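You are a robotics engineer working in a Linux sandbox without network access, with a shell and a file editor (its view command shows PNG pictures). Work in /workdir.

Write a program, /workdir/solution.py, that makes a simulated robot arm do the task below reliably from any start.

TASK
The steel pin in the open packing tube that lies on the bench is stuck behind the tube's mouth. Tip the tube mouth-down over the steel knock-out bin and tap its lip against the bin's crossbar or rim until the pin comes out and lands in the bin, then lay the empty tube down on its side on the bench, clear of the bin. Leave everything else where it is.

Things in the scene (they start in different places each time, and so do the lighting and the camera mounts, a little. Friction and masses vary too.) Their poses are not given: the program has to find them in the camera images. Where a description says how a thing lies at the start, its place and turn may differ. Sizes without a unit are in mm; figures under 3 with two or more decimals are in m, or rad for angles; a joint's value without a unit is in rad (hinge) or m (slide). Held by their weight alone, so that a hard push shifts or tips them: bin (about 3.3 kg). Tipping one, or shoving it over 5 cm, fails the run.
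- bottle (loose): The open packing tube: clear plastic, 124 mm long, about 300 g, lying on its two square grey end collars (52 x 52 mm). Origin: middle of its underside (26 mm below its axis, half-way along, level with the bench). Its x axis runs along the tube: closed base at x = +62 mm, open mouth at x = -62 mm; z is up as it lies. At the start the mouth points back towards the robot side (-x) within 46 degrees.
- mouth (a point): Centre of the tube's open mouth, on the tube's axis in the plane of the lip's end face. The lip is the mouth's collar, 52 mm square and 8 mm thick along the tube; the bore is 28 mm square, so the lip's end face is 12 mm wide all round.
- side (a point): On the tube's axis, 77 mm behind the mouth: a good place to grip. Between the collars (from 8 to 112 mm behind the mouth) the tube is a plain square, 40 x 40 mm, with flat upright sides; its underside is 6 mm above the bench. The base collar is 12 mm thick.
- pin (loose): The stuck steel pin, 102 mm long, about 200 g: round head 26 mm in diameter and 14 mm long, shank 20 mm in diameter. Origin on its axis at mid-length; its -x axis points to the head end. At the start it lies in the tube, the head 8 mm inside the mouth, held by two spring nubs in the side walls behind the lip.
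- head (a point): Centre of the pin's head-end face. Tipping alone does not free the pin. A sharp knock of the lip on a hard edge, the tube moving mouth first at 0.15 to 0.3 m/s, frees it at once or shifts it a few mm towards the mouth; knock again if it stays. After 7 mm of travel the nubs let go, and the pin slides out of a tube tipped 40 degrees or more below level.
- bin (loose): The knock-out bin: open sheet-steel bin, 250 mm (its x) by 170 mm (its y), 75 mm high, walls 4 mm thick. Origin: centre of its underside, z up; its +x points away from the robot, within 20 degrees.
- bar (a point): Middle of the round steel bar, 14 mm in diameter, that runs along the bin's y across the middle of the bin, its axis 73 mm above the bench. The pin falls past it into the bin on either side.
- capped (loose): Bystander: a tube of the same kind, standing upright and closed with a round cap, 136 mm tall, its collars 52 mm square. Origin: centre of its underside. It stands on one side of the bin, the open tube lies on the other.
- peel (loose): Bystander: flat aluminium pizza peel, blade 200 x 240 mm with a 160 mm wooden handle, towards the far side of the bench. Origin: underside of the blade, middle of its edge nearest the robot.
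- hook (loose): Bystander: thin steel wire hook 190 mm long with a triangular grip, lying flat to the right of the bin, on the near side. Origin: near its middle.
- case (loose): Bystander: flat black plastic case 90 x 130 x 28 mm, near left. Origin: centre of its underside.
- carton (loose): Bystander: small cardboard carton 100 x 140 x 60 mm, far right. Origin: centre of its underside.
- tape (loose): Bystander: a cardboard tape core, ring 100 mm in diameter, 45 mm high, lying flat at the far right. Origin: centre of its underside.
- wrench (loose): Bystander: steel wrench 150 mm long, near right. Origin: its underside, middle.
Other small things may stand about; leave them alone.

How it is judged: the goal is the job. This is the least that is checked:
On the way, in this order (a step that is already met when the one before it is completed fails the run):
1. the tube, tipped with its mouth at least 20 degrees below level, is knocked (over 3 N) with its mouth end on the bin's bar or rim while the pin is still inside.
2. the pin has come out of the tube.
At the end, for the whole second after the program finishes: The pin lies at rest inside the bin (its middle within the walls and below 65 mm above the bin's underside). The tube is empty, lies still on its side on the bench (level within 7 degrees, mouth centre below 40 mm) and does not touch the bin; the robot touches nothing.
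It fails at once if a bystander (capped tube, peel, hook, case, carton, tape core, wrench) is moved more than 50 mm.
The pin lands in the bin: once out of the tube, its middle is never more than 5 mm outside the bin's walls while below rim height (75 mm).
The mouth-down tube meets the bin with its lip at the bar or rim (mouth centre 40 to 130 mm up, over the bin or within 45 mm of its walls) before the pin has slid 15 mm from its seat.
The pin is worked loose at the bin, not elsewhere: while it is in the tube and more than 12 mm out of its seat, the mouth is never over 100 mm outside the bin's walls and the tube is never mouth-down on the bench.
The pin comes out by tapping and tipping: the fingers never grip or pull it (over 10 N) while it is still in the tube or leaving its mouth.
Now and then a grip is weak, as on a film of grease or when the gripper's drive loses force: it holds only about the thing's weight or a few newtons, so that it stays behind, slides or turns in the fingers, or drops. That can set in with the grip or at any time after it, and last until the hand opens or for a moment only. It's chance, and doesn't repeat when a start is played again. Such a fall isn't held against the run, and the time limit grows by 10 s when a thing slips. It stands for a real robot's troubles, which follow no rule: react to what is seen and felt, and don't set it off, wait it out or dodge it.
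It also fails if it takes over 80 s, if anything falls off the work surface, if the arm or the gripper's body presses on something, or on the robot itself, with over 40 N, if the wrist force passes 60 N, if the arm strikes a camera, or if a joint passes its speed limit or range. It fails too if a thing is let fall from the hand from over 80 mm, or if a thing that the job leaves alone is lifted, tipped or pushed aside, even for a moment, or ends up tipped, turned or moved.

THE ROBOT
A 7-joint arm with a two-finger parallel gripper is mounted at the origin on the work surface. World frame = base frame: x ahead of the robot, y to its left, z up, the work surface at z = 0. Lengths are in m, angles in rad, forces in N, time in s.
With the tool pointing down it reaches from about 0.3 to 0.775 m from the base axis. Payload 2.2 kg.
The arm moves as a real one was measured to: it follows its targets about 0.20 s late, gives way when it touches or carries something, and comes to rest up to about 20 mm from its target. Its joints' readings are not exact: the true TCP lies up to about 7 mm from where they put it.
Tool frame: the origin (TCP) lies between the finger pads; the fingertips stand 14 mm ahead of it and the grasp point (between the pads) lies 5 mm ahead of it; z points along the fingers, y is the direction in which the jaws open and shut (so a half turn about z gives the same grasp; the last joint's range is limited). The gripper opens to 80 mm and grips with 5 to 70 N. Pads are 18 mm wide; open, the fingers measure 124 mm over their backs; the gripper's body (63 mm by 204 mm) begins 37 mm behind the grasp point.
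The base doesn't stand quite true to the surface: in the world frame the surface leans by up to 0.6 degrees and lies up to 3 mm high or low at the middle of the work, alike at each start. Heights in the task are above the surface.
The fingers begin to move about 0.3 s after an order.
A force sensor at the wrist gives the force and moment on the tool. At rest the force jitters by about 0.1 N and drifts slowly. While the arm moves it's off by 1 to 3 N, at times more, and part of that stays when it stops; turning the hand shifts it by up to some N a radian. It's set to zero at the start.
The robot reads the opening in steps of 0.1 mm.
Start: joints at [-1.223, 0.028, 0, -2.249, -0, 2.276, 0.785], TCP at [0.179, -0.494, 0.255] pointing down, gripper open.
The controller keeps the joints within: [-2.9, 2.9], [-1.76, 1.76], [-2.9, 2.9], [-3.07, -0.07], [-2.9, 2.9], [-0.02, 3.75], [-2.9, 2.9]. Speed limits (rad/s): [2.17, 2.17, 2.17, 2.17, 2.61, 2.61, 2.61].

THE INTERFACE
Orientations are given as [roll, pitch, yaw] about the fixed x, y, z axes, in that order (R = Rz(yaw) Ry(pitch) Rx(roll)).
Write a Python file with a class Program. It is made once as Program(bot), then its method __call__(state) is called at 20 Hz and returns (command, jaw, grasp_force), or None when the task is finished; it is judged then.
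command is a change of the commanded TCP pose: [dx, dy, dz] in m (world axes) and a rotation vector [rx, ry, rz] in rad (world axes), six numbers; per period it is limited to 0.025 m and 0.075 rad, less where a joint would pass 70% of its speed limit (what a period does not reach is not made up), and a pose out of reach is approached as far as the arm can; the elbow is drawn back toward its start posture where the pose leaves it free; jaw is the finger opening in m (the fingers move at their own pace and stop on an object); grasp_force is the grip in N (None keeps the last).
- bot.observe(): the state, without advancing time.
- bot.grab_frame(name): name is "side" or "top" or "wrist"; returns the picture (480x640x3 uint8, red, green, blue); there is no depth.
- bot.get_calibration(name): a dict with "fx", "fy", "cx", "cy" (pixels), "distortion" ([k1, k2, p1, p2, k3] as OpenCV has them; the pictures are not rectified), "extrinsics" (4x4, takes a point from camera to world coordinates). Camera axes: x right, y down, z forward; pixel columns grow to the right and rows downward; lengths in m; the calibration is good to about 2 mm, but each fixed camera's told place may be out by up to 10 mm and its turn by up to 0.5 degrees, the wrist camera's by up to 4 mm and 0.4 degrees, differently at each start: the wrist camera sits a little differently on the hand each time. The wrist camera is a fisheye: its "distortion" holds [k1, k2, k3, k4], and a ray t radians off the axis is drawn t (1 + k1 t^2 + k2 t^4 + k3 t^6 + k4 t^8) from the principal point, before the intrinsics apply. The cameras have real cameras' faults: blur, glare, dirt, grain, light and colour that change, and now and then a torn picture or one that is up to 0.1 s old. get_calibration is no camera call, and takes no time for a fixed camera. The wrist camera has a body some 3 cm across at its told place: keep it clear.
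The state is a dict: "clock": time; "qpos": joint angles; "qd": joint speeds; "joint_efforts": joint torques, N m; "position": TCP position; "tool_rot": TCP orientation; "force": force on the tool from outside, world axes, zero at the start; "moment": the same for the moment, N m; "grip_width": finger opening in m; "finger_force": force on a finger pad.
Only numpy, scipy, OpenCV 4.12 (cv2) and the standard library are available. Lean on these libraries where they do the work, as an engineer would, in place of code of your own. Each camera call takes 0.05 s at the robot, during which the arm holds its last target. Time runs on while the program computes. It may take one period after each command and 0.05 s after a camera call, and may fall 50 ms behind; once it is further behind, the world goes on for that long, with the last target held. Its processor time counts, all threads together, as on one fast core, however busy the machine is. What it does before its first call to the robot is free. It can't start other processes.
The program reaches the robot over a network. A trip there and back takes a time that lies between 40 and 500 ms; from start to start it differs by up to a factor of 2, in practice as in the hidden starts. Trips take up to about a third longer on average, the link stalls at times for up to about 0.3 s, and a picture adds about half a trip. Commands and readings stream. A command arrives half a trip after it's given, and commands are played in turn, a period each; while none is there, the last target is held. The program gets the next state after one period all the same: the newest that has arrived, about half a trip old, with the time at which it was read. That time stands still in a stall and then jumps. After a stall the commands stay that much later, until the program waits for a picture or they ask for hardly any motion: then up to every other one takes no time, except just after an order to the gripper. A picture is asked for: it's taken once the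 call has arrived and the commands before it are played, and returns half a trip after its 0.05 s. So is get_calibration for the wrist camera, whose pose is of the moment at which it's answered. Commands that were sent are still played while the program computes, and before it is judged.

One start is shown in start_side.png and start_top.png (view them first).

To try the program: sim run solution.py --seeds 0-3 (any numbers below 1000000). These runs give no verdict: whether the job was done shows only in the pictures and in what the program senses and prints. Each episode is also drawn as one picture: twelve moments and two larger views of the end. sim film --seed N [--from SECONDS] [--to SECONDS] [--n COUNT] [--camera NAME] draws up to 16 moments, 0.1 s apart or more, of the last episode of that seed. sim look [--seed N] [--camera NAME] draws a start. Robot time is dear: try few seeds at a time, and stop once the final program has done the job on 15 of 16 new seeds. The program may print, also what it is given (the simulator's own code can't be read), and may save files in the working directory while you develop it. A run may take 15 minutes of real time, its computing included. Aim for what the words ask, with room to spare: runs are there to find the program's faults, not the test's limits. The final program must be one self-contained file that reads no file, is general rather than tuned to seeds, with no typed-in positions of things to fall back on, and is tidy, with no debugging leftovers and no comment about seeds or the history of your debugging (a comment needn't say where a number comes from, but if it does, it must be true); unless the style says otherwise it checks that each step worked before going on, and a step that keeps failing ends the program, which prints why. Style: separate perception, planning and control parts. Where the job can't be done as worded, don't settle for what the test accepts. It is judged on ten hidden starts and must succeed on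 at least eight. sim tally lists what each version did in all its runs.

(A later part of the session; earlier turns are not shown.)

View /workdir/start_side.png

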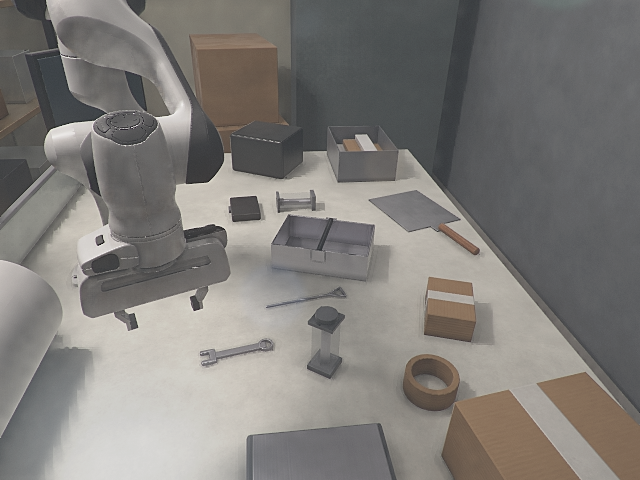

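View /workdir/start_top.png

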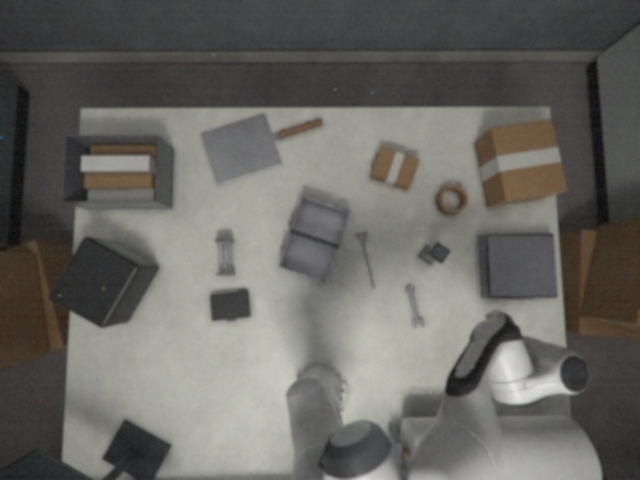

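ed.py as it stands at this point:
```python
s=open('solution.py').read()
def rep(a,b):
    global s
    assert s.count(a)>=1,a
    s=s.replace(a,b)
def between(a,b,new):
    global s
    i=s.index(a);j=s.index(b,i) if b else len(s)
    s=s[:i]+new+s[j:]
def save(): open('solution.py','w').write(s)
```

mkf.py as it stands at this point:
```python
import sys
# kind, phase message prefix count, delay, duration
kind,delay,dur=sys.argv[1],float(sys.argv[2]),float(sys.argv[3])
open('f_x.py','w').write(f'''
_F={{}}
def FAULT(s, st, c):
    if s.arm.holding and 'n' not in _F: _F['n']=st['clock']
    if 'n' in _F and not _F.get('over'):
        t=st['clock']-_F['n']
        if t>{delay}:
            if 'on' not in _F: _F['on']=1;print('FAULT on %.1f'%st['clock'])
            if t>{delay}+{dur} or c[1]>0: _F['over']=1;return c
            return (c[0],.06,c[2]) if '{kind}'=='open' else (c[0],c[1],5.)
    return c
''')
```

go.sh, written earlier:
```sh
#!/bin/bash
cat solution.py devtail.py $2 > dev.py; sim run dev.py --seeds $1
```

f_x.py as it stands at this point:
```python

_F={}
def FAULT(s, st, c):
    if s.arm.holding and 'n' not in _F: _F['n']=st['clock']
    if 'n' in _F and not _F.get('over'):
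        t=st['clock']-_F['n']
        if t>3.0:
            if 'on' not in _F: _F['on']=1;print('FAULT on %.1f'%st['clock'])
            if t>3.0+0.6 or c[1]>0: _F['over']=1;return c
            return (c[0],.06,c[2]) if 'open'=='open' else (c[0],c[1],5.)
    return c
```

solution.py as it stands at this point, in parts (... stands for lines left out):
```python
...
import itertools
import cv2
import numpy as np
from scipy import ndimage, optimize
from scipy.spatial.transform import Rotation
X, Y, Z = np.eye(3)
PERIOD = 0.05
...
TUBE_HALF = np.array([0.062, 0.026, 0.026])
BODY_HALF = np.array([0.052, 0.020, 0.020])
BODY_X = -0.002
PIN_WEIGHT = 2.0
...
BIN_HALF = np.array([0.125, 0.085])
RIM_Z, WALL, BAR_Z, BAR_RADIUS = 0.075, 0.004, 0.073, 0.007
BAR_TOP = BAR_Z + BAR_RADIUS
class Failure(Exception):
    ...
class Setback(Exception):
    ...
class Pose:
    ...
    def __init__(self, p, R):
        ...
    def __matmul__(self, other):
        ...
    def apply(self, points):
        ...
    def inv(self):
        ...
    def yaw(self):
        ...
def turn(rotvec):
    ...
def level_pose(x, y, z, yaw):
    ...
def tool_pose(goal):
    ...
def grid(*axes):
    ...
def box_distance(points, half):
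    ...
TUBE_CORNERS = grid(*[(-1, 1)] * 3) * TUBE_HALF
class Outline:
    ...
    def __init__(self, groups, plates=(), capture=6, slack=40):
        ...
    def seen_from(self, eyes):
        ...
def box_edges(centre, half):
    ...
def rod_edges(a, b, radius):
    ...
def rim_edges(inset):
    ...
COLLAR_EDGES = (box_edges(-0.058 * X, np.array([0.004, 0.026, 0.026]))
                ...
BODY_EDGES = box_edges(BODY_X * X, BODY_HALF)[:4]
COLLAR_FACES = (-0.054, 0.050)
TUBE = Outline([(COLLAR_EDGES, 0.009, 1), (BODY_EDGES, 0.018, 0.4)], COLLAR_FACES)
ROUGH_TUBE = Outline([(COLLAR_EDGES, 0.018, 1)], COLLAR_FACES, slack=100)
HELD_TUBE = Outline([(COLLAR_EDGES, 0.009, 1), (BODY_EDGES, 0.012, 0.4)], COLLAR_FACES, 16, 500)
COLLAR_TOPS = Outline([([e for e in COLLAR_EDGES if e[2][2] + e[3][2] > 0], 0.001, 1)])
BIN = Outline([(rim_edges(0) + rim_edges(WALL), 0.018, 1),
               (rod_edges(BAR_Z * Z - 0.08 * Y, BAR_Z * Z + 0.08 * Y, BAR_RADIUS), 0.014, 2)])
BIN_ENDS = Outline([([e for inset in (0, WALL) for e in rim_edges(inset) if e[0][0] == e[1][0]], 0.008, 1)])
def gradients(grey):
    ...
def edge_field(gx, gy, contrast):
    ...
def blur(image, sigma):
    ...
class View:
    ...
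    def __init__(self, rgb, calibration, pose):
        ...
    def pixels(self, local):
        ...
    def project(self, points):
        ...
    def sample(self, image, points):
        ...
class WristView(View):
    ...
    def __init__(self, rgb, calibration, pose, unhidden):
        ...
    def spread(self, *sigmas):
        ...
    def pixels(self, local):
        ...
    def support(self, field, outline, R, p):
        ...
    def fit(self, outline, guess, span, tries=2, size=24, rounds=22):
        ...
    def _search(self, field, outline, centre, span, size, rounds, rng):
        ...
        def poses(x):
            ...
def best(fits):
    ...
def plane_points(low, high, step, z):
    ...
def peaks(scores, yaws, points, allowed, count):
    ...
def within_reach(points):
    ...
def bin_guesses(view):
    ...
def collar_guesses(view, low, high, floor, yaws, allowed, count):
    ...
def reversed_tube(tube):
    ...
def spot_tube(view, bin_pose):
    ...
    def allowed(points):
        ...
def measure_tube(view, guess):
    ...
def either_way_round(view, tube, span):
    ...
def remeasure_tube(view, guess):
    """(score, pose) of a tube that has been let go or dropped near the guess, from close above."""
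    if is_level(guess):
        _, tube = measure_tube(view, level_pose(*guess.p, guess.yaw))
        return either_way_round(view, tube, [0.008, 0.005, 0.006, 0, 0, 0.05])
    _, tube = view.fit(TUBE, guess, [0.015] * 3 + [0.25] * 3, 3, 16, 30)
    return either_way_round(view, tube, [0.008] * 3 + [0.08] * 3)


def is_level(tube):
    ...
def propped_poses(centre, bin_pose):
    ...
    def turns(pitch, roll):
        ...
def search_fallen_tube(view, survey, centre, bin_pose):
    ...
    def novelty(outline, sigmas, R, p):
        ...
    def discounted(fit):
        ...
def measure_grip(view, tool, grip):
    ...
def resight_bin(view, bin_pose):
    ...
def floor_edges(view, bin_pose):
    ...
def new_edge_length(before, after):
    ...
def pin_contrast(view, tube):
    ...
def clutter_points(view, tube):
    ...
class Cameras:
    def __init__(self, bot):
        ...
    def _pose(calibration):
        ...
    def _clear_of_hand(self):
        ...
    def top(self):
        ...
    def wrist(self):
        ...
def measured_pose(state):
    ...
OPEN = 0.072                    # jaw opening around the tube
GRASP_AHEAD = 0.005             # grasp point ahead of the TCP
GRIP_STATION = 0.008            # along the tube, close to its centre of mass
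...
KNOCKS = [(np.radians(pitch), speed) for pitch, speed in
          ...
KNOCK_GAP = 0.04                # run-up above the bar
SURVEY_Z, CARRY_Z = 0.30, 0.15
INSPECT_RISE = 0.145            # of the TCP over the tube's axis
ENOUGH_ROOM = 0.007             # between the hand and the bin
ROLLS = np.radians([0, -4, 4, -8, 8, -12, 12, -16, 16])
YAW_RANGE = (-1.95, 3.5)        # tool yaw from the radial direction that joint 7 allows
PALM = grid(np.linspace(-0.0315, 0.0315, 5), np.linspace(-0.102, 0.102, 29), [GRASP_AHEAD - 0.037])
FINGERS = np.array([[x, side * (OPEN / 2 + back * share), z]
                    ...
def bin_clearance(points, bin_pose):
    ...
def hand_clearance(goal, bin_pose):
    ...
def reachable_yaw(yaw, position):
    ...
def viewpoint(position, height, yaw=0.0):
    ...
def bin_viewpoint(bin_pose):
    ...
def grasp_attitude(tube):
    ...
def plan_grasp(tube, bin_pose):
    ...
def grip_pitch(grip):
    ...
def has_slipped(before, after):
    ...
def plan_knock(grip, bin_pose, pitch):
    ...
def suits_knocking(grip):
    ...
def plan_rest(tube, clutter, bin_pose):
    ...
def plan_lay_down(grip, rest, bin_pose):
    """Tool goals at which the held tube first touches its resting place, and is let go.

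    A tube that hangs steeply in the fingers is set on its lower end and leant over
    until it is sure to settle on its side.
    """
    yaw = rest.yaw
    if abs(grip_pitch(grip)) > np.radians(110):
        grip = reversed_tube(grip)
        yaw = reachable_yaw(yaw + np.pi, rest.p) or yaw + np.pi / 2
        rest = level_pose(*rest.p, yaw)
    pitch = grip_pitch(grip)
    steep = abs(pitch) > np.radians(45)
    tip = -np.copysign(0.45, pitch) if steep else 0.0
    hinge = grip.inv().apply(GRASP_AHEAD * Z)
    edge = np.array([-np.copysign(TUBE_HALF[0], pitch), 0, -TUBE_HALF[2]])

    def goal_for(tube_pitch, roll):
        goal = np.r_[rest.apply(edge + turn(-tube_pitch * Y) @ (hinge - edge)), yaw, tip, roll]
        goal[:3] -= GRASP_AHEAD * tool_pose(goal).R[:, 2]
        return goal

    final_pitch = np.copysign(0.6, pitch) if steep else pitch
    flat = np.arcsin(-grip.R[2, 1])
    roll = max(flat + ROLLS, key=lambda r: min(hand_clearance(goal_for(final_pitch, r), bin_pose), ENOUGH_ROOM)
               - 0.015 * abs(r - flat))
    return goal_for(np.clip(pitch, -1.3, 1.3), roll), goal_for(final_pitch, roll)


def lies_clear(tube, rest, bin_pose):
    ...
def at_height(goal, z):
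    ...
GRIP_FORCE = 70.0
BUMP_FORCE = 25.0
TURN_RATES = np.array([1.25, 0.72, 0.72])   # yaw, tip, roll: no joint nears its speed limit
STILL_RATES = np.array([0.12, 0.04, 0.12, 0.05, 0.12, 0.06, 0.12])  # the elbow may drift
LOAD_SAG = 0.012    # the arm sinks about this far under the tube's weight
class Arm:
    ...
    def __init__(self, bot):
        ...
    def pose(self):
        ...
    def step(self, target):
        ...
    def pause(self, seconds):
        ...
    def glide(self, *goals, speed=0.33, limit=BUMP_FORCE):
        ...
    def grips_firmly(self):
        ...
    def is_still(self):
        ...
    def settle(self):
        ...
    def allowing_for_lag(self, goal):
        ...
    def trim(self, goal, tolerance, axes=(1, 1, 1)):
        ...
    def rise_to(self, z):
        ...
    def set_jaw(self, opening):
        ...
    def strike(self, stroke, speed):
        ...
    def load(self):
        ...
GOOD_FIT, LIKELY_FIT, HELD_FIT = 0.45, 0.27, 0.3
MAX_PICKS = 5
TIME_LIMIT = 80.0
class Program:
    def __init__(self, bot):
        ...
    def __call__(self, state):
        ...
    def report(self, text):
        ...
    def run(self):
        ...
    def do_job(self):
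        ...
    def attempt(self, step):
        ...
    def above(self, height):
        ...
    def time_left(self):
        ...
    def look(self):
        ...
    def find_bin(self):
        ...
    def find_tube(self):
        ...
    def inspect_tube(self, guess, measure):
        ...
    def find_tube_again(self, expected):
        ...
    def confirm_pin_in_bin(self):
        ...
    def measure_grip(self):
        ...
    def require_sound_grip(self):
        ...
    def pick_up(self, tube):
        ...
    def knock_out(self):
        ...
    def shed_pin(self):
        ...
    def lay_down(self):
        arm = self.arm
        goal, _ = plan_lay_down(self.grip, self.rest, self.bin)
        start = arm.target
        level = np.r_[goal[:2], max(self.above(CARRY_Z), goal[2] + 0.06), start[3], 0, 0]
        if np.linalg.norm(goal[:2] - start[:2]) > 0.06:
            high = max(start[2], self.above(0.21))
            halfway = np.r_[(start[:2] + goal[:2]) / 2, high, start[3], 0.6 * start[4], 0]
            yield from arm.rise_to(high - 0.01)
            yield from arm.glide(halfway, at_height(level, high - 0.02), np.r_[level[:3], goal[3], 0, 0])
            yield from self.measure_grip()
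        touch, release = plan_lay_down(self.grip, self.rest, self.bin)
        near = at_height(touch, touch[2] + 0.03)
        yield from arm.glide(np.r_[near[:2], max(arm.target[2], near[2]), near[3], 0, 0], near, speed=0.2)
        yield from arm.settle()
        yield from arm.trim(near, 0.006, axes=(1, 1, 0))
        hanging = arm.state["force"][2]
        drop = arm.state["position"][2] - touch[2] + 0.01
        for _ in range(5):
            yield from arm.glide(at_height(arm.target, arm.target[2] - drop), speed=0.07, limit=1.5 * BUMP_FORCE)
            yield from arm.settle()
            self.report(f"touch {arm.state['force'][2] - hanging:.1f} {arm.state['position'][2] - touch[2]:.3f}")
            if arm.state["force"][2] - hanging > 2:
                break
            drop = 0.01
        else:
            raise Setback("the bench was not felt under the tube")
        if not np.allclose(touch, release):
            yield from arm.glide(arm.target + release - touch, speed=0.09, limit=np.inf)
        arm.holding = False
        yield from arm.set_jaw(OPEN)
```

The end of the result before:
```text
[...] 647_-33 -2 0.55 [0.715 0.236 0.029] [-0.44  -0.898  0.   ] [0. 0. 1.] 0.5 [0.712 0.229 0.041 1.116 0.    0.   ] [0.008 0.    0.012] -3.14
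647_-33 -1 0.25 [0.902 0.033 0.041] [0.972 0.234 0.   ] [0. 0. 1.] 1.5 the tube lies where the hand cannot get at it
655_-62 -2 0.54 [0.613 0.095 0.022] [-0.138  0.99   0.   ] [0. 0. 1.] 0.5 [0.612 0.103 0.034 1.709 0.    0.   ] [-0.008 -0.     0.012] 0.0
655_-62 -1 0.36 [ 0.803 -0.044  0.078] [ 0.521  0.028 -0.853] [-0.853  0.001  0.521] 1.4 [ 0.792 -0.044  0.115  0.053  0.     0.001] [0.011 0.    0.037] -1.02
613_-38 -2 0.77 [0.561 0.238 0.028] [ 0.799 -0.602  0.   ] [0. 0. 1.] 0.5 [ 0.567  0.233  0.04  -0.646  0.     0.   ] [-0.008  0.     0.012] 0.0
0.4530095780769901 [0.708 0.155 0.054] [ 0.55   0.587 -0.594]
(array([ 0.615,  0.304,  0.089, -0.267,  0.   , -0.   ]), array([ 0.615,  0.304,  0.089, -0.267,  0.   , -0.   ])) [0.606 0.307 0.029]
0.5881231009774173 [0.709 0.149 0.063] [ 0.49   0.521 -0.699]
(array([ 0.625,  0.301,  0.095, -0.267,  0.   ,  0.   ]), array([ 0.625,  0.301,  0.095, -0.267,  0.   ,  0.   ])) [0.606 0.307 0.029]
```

```bash
cd /workdir; python3 - <<'E'
from ed import *
rep("[0.015] * 3 + [0.25] * 3, 3, 16, 30)","[0.012] * 3 + [0.07] * 3, 4, 16, 24)")
rep("    steep = abs(pitch) > np.radians(45)\n","    steep = abs(pitch) > 0.55\n")
rep("np.copysign(0.6, pitch) if steep else pitch","np.clip(pitch + tip, -0.6, 0.6)")
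between('''        drop = arm.state["position"][2] - touch[2]''',"        arm.holding = False\n        yield from arm.set_jaw(OPEN)\n",'''        way = [arm.allowing_for_lag(goal) - np.r_[0.01 * Z, 0, 0, 0] for goal in (touch, release)]
        for _ in range(4):
            yield from arm.glide(*way, speed=0.07, limit=1.5 * BUMP_FORCE)
            yield from arm.settle()
            self.report(f"touch {arm.state['force'][2] - hanging:.1f} {arm.state['position'][2] - release[2]:.3f}")
            if arm.state["force"][2] - hanging > 2:
                break
            way = [at_height(arm.target, arm.target[2] - 0.012)]
        else:
            raise Setback("the bench was not felt under the tube")
''')
save()
E
cat > f_grease.py <<'E'
_F={}
_oc=Program.__call__
def _call(s,st):
    if _F.get('on') and not _F.get('over'): st=dict(st,finger_force=69.)
    return _oc(s,st)
Program.__call__=_call
def FAULT(s, st, c):
    if s.arm.holding and 'n' not in _F: _F['n']=st['clock']
    if 'n' in _F and not _F.get('over') and st['clock']-_F['n']>DELAY:
        if 'on' not in _F: _F['on']=1;print('FAULT on %.1f'%st['clock'])
        if c[1]>0: _F['over']=1;return c
        return c[0],c[1],FORCE
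    return c
E
g(){ (echo "DELAY=$2;FORCE=$3"; cat f_grease.py) > f_y.py; ./go.sh $1 f_y.py; }
python3 mkf.py open 3.0 .6; ./go.sh 15 f_x.py; g 23 2.5 5.5; g 24 5.5 5
```

```text
seed 15: ran (72.84 s, 5.24 s of it while the program computed)
  peaks (forces smoothed over 0.04 s; joint_speed as a share of its limit): {'wrist_N': 19.7, 'joint_speed': 0.51}
  printed:
      3.6 s: bin 0.68 [0.667 0.023 0.006]
      3.6 s: spot 0.48 [0.61  0.303 0.024]
      6.5 s: inspect 0.58 [0.606 0.306 0.029] [ 0.96 -0.27  0.  ]
      8.1 s: closer 0.59 [0.604 0.309 0.029]
      9.7 s: goal [ 0.611  0.307  0.041 -0.267  0.     0.   ] off [-1.4  1.9 -0.7] f -0.2
     12.5 s: grip 0.51 [-0.009 -0.003  0.014] 1 roll -1
    FAULT on 14.0
     15.5 s: the tube slipped out of the fingers
     19.5 s: fallen 0.61 [0.706 0.158 0.064]
     22.9 s: inspect 0.47 [0.702 0.158 0.061] [ 0.56  0.53 -0.64]
     22.9 s: the tube holds the pin (contrast 0.60)
     24.7 s: closer 0.57 [0.702 0.16  0.064]
     26.3 s: goal [ 0.698  0.157  0.086  0.761  0.    -0.009] off [-2.2 -0.2 -0.9] f 0.2
     28.8 s: grip 0.42 [ 0.007 -0.002  0.025] -40 roll -0
     28.8 s: this grip is no good for knocking
     31.8 s: grip 0.43 [ 0.007 -0.001  0.024] -40 roll 2
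     37.3 s: touch 7.0 0.002
     40.8 s: inspect 0.48 [0.632 0.305 0.03 ] [ 0.94 -0.35  0.  ]
     40.8 s: the tube holds the pin (contrast 1.36)
     42.6 s: closer 0.60 [0.631 0.305 0.029]
     44.2 s: goal [ 0.638  0.303  0.041 -0.338  0.     0.   ] off [-2.1  0.9  0.2] f 0.1
     46.9 s: grip 0.52 [-0.008 -0.003  0.013] 1 roll -1
     50.8 s: grip 0.55 [-0.008 -0.003  0.013] 1 roll -0
     53.9 s: grip 0.54 [-0.008 -0.003  0.012] -0 roll -1
     54.2 s: knock 1: about 24 N, load down by 0.1 N
     56.1 s: grip 0.52 [-0.008 -0.002  0.012] -4 roll 0
     56.4 s: knock 2: about 52 N, load down by 2.0 N
     62.0 s: grip 0.52 [-0.008 -0.003  0.012] -3 roll -1
     65.9 s: touch 5.0 0.001
     68.9 s: inspect 0.57 [0.609 0.304 0.028] [ 0.97 -0.26  0.  ]
     68.9 s: the tube is empty (contrast 0.18)
     71.3 s: new edges 0.711 bin moved [-0.001  0.001 -0.   ]
     71.3 s: done: the pin is in the bin
    tag 667_23
seed 15 drawn, picture: /workdir/pics/film_31_15.png
1 run
seed 23: ran (74.55 s, 3.98 s of it while the program computed)
  peaks (forces smoothed over 0.04 s; joint_speed as a share of its limit): {'wrist_N': 19.85, 'joint_speed': 0.47}
  printed:
      3.8 s: bin 0.66 [0.557 0.133 0.007]
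      3.8 s: spot 0.45 [ 0.433 -0.338  0.043]
      7.6 s: inspect 0.57 [ 0.435 -0.342  0.035] [ 0.89 -0.45  0.  ]
      9.4 s: closer 0.53 [ 0.436 -0.34   0.036]
     11.0 s: goal [ 0.443 -0.344  0.048 -0.466  0.     0.   ] off [-1.6 -0.5 -0.9] f -0.1
     13.9 s: grip 0.52 [-0.009  0.001  0.013] 1 roll 0
    FAULT on 14.8
     18.1 s: grip 0.55 [-0.007  0.001  0.015] 8 roll -0
     21.3 s: grip 0.48 [-0.006  0.001  0.011] -22 roll -0
     22.0 s: knock 1: about 11 N, load down by 0.2 N
     22.0 s: the tube has slipped in the fingers and needs a new grip
     26.8 s: grip 0.48 [-0.006  0.001  0.013] -22 roll -1
     30.6 s: touch 0.4 -0.010
     31.5 s: touch 2.8 -0.017
     34.5 s: inspect 0.56 [ 0.451 -0.353  0.036] [ 0.89 -0.45  0.  ]
     34.5 s: the tube holds the pin (contrast 1.00)
     36.4 s: closer 0.58 [ 0.453 -0.352  0.037]
     38.0 s: goal [ 0.46  -0.355  0.049 -0.462  0.     0.   ] off [-1.9  0.1 -0.6] f -0.8
     40.5 s: poor grip: the fingers closed to 40 mm with 26 N
     42.7 s: inspect 0.61 [ 0.45  -0.355  0.036] [ 0.9  -0.44  0.  ]
     42.7 s: the tube holds the pin (contrast 1.00)
     44.5 s: closer 0.59 [ 0.452 -0.353  0.036]
     46.1 s: goal [ 0.459 -0.357  0.048 -0.458  0.     0.   ] off [-2.2  0.6 -0.8] f 0.5
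     48.8 s: grip 0.52 [-0.009  0.001  0.014] 1 roll 1
     53.0 s: grip 0.55 [-0.009  0.002  0.014] 1 roll 1
     56.2 s: grip 0.56 [-0.009  0.001  0.013] -2 roll 1
     56.5 s: knock 1: about 29 N, load down by 1.8 N
     62.9 s: grip 0.56 [-0.01   0.001  0.014] -3 roll 1
     66.9 s: touch 5.7 0.001
     70.0 s: inspect 0.65 [ 0.437 -0.347  0.036] [ 0.89 -0.45  0.  ]
     70.0 s: the tube is empty (contrast 0.08)
     73.0 s: new edges 0.584 bin moved [ 0. -0. -0.]
     73.0 s: done: the pin is in the bin
    tag 557_133
seed 23 drawn, picture: /workdir/pics/film_32_23.png
1 run
seed 24: ran (69.13 s, 3.44 s of it while the program computed)
  peaks (forces smoothed over 0.04 s; joint_speed as a share of its limit): {'wrist_N': 23.41, 'joint_speed': 0.46}
  printed:
      3.7 s: bin 0.66 [0.605 0.059 0.002]
      3.7 s: spot 0.48 [ 0.494 -0.399  0.03 ]
      7.4 s: inspect 0.60 [ 0.496 -0.398  0.031] [ 0.78 -0.62  0.  ]
      9.1 s: closer 0.65 [ 0.497 -0.397  0.031]
     10.7 s: goal [ 0.503 -0.402  0.043 -0.677  0.     0.   ] off [-2.1 -0.1 -0.6] f -0.2
     13.4 s: grip 0.56 [-0.009 -0.002  0.013] 2 roll 1
    FAULT on 17.4
     18.1 s: grip 0.45 [-0.009 -0.002  0.011] 1 roll -1
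     21.4 s: grip 0.51 [-0.006 -0.002  0.009] -29 roll -1
     22.1 s: knock 1: about 9 N, load down by 0.1 N
     22.1 s: the tube has slipped in the fingers and needs a new grip
     27.3 s: grip 0.51 [-0.006 -0.002  0.009] -29 roll -2
     31.1 s: touch 0.2 -0.010
     32.1 s: touch 1.9 -0.019
     33.0 s: touch 8.7 -0.019
     36.1 s: inspect 0.61 [ 0.512 -0.398  0.029] [ 0.78 -0.62  0.  ]
     36.1 s: the tube holds the pin (contrast 1.03)
     38.0 s: closer 0.66 [ 0.513 -0.396  0.03 ]
     39.6 s: goal [ 0.52  -0.401  0.042 -0.665  0.     0.   ] off [-2.1  1.5  0. ] f -0.1
     42.3 s: grip 0.55 [-0.008 -0.002  0.012] 2 roll 2
     47.1 s: grip 0.48 [-0.01  -0.002  0.008] -3 roll 0
     50.5 s: grip 0.53 [-0.008 -0.002  0.011] -0 roll -1
     50.8 s: knock 1: about 30 N, load down by 1.8 N
     57.5 s: grip 0.60 [-0.008 -0.002  0.011] 0 roll -1
     61.6 s: touch 7.0 0.003
     64.7 s: inspect 0.63 [ 0.494 -0.384  0.029] [ 0.78 -0.62  0.  ]
     64.7 s: the tube is empty (contrast 0.08)
     67.6 s: new edges 0.543 bin moved [ 0.    -0.001 -0.001]
     67.6 s: done: the pin is in the bin
    tag 605_59
seed 24 drawn, picture: /workdir/pics/film_33_24.png
1 run
```

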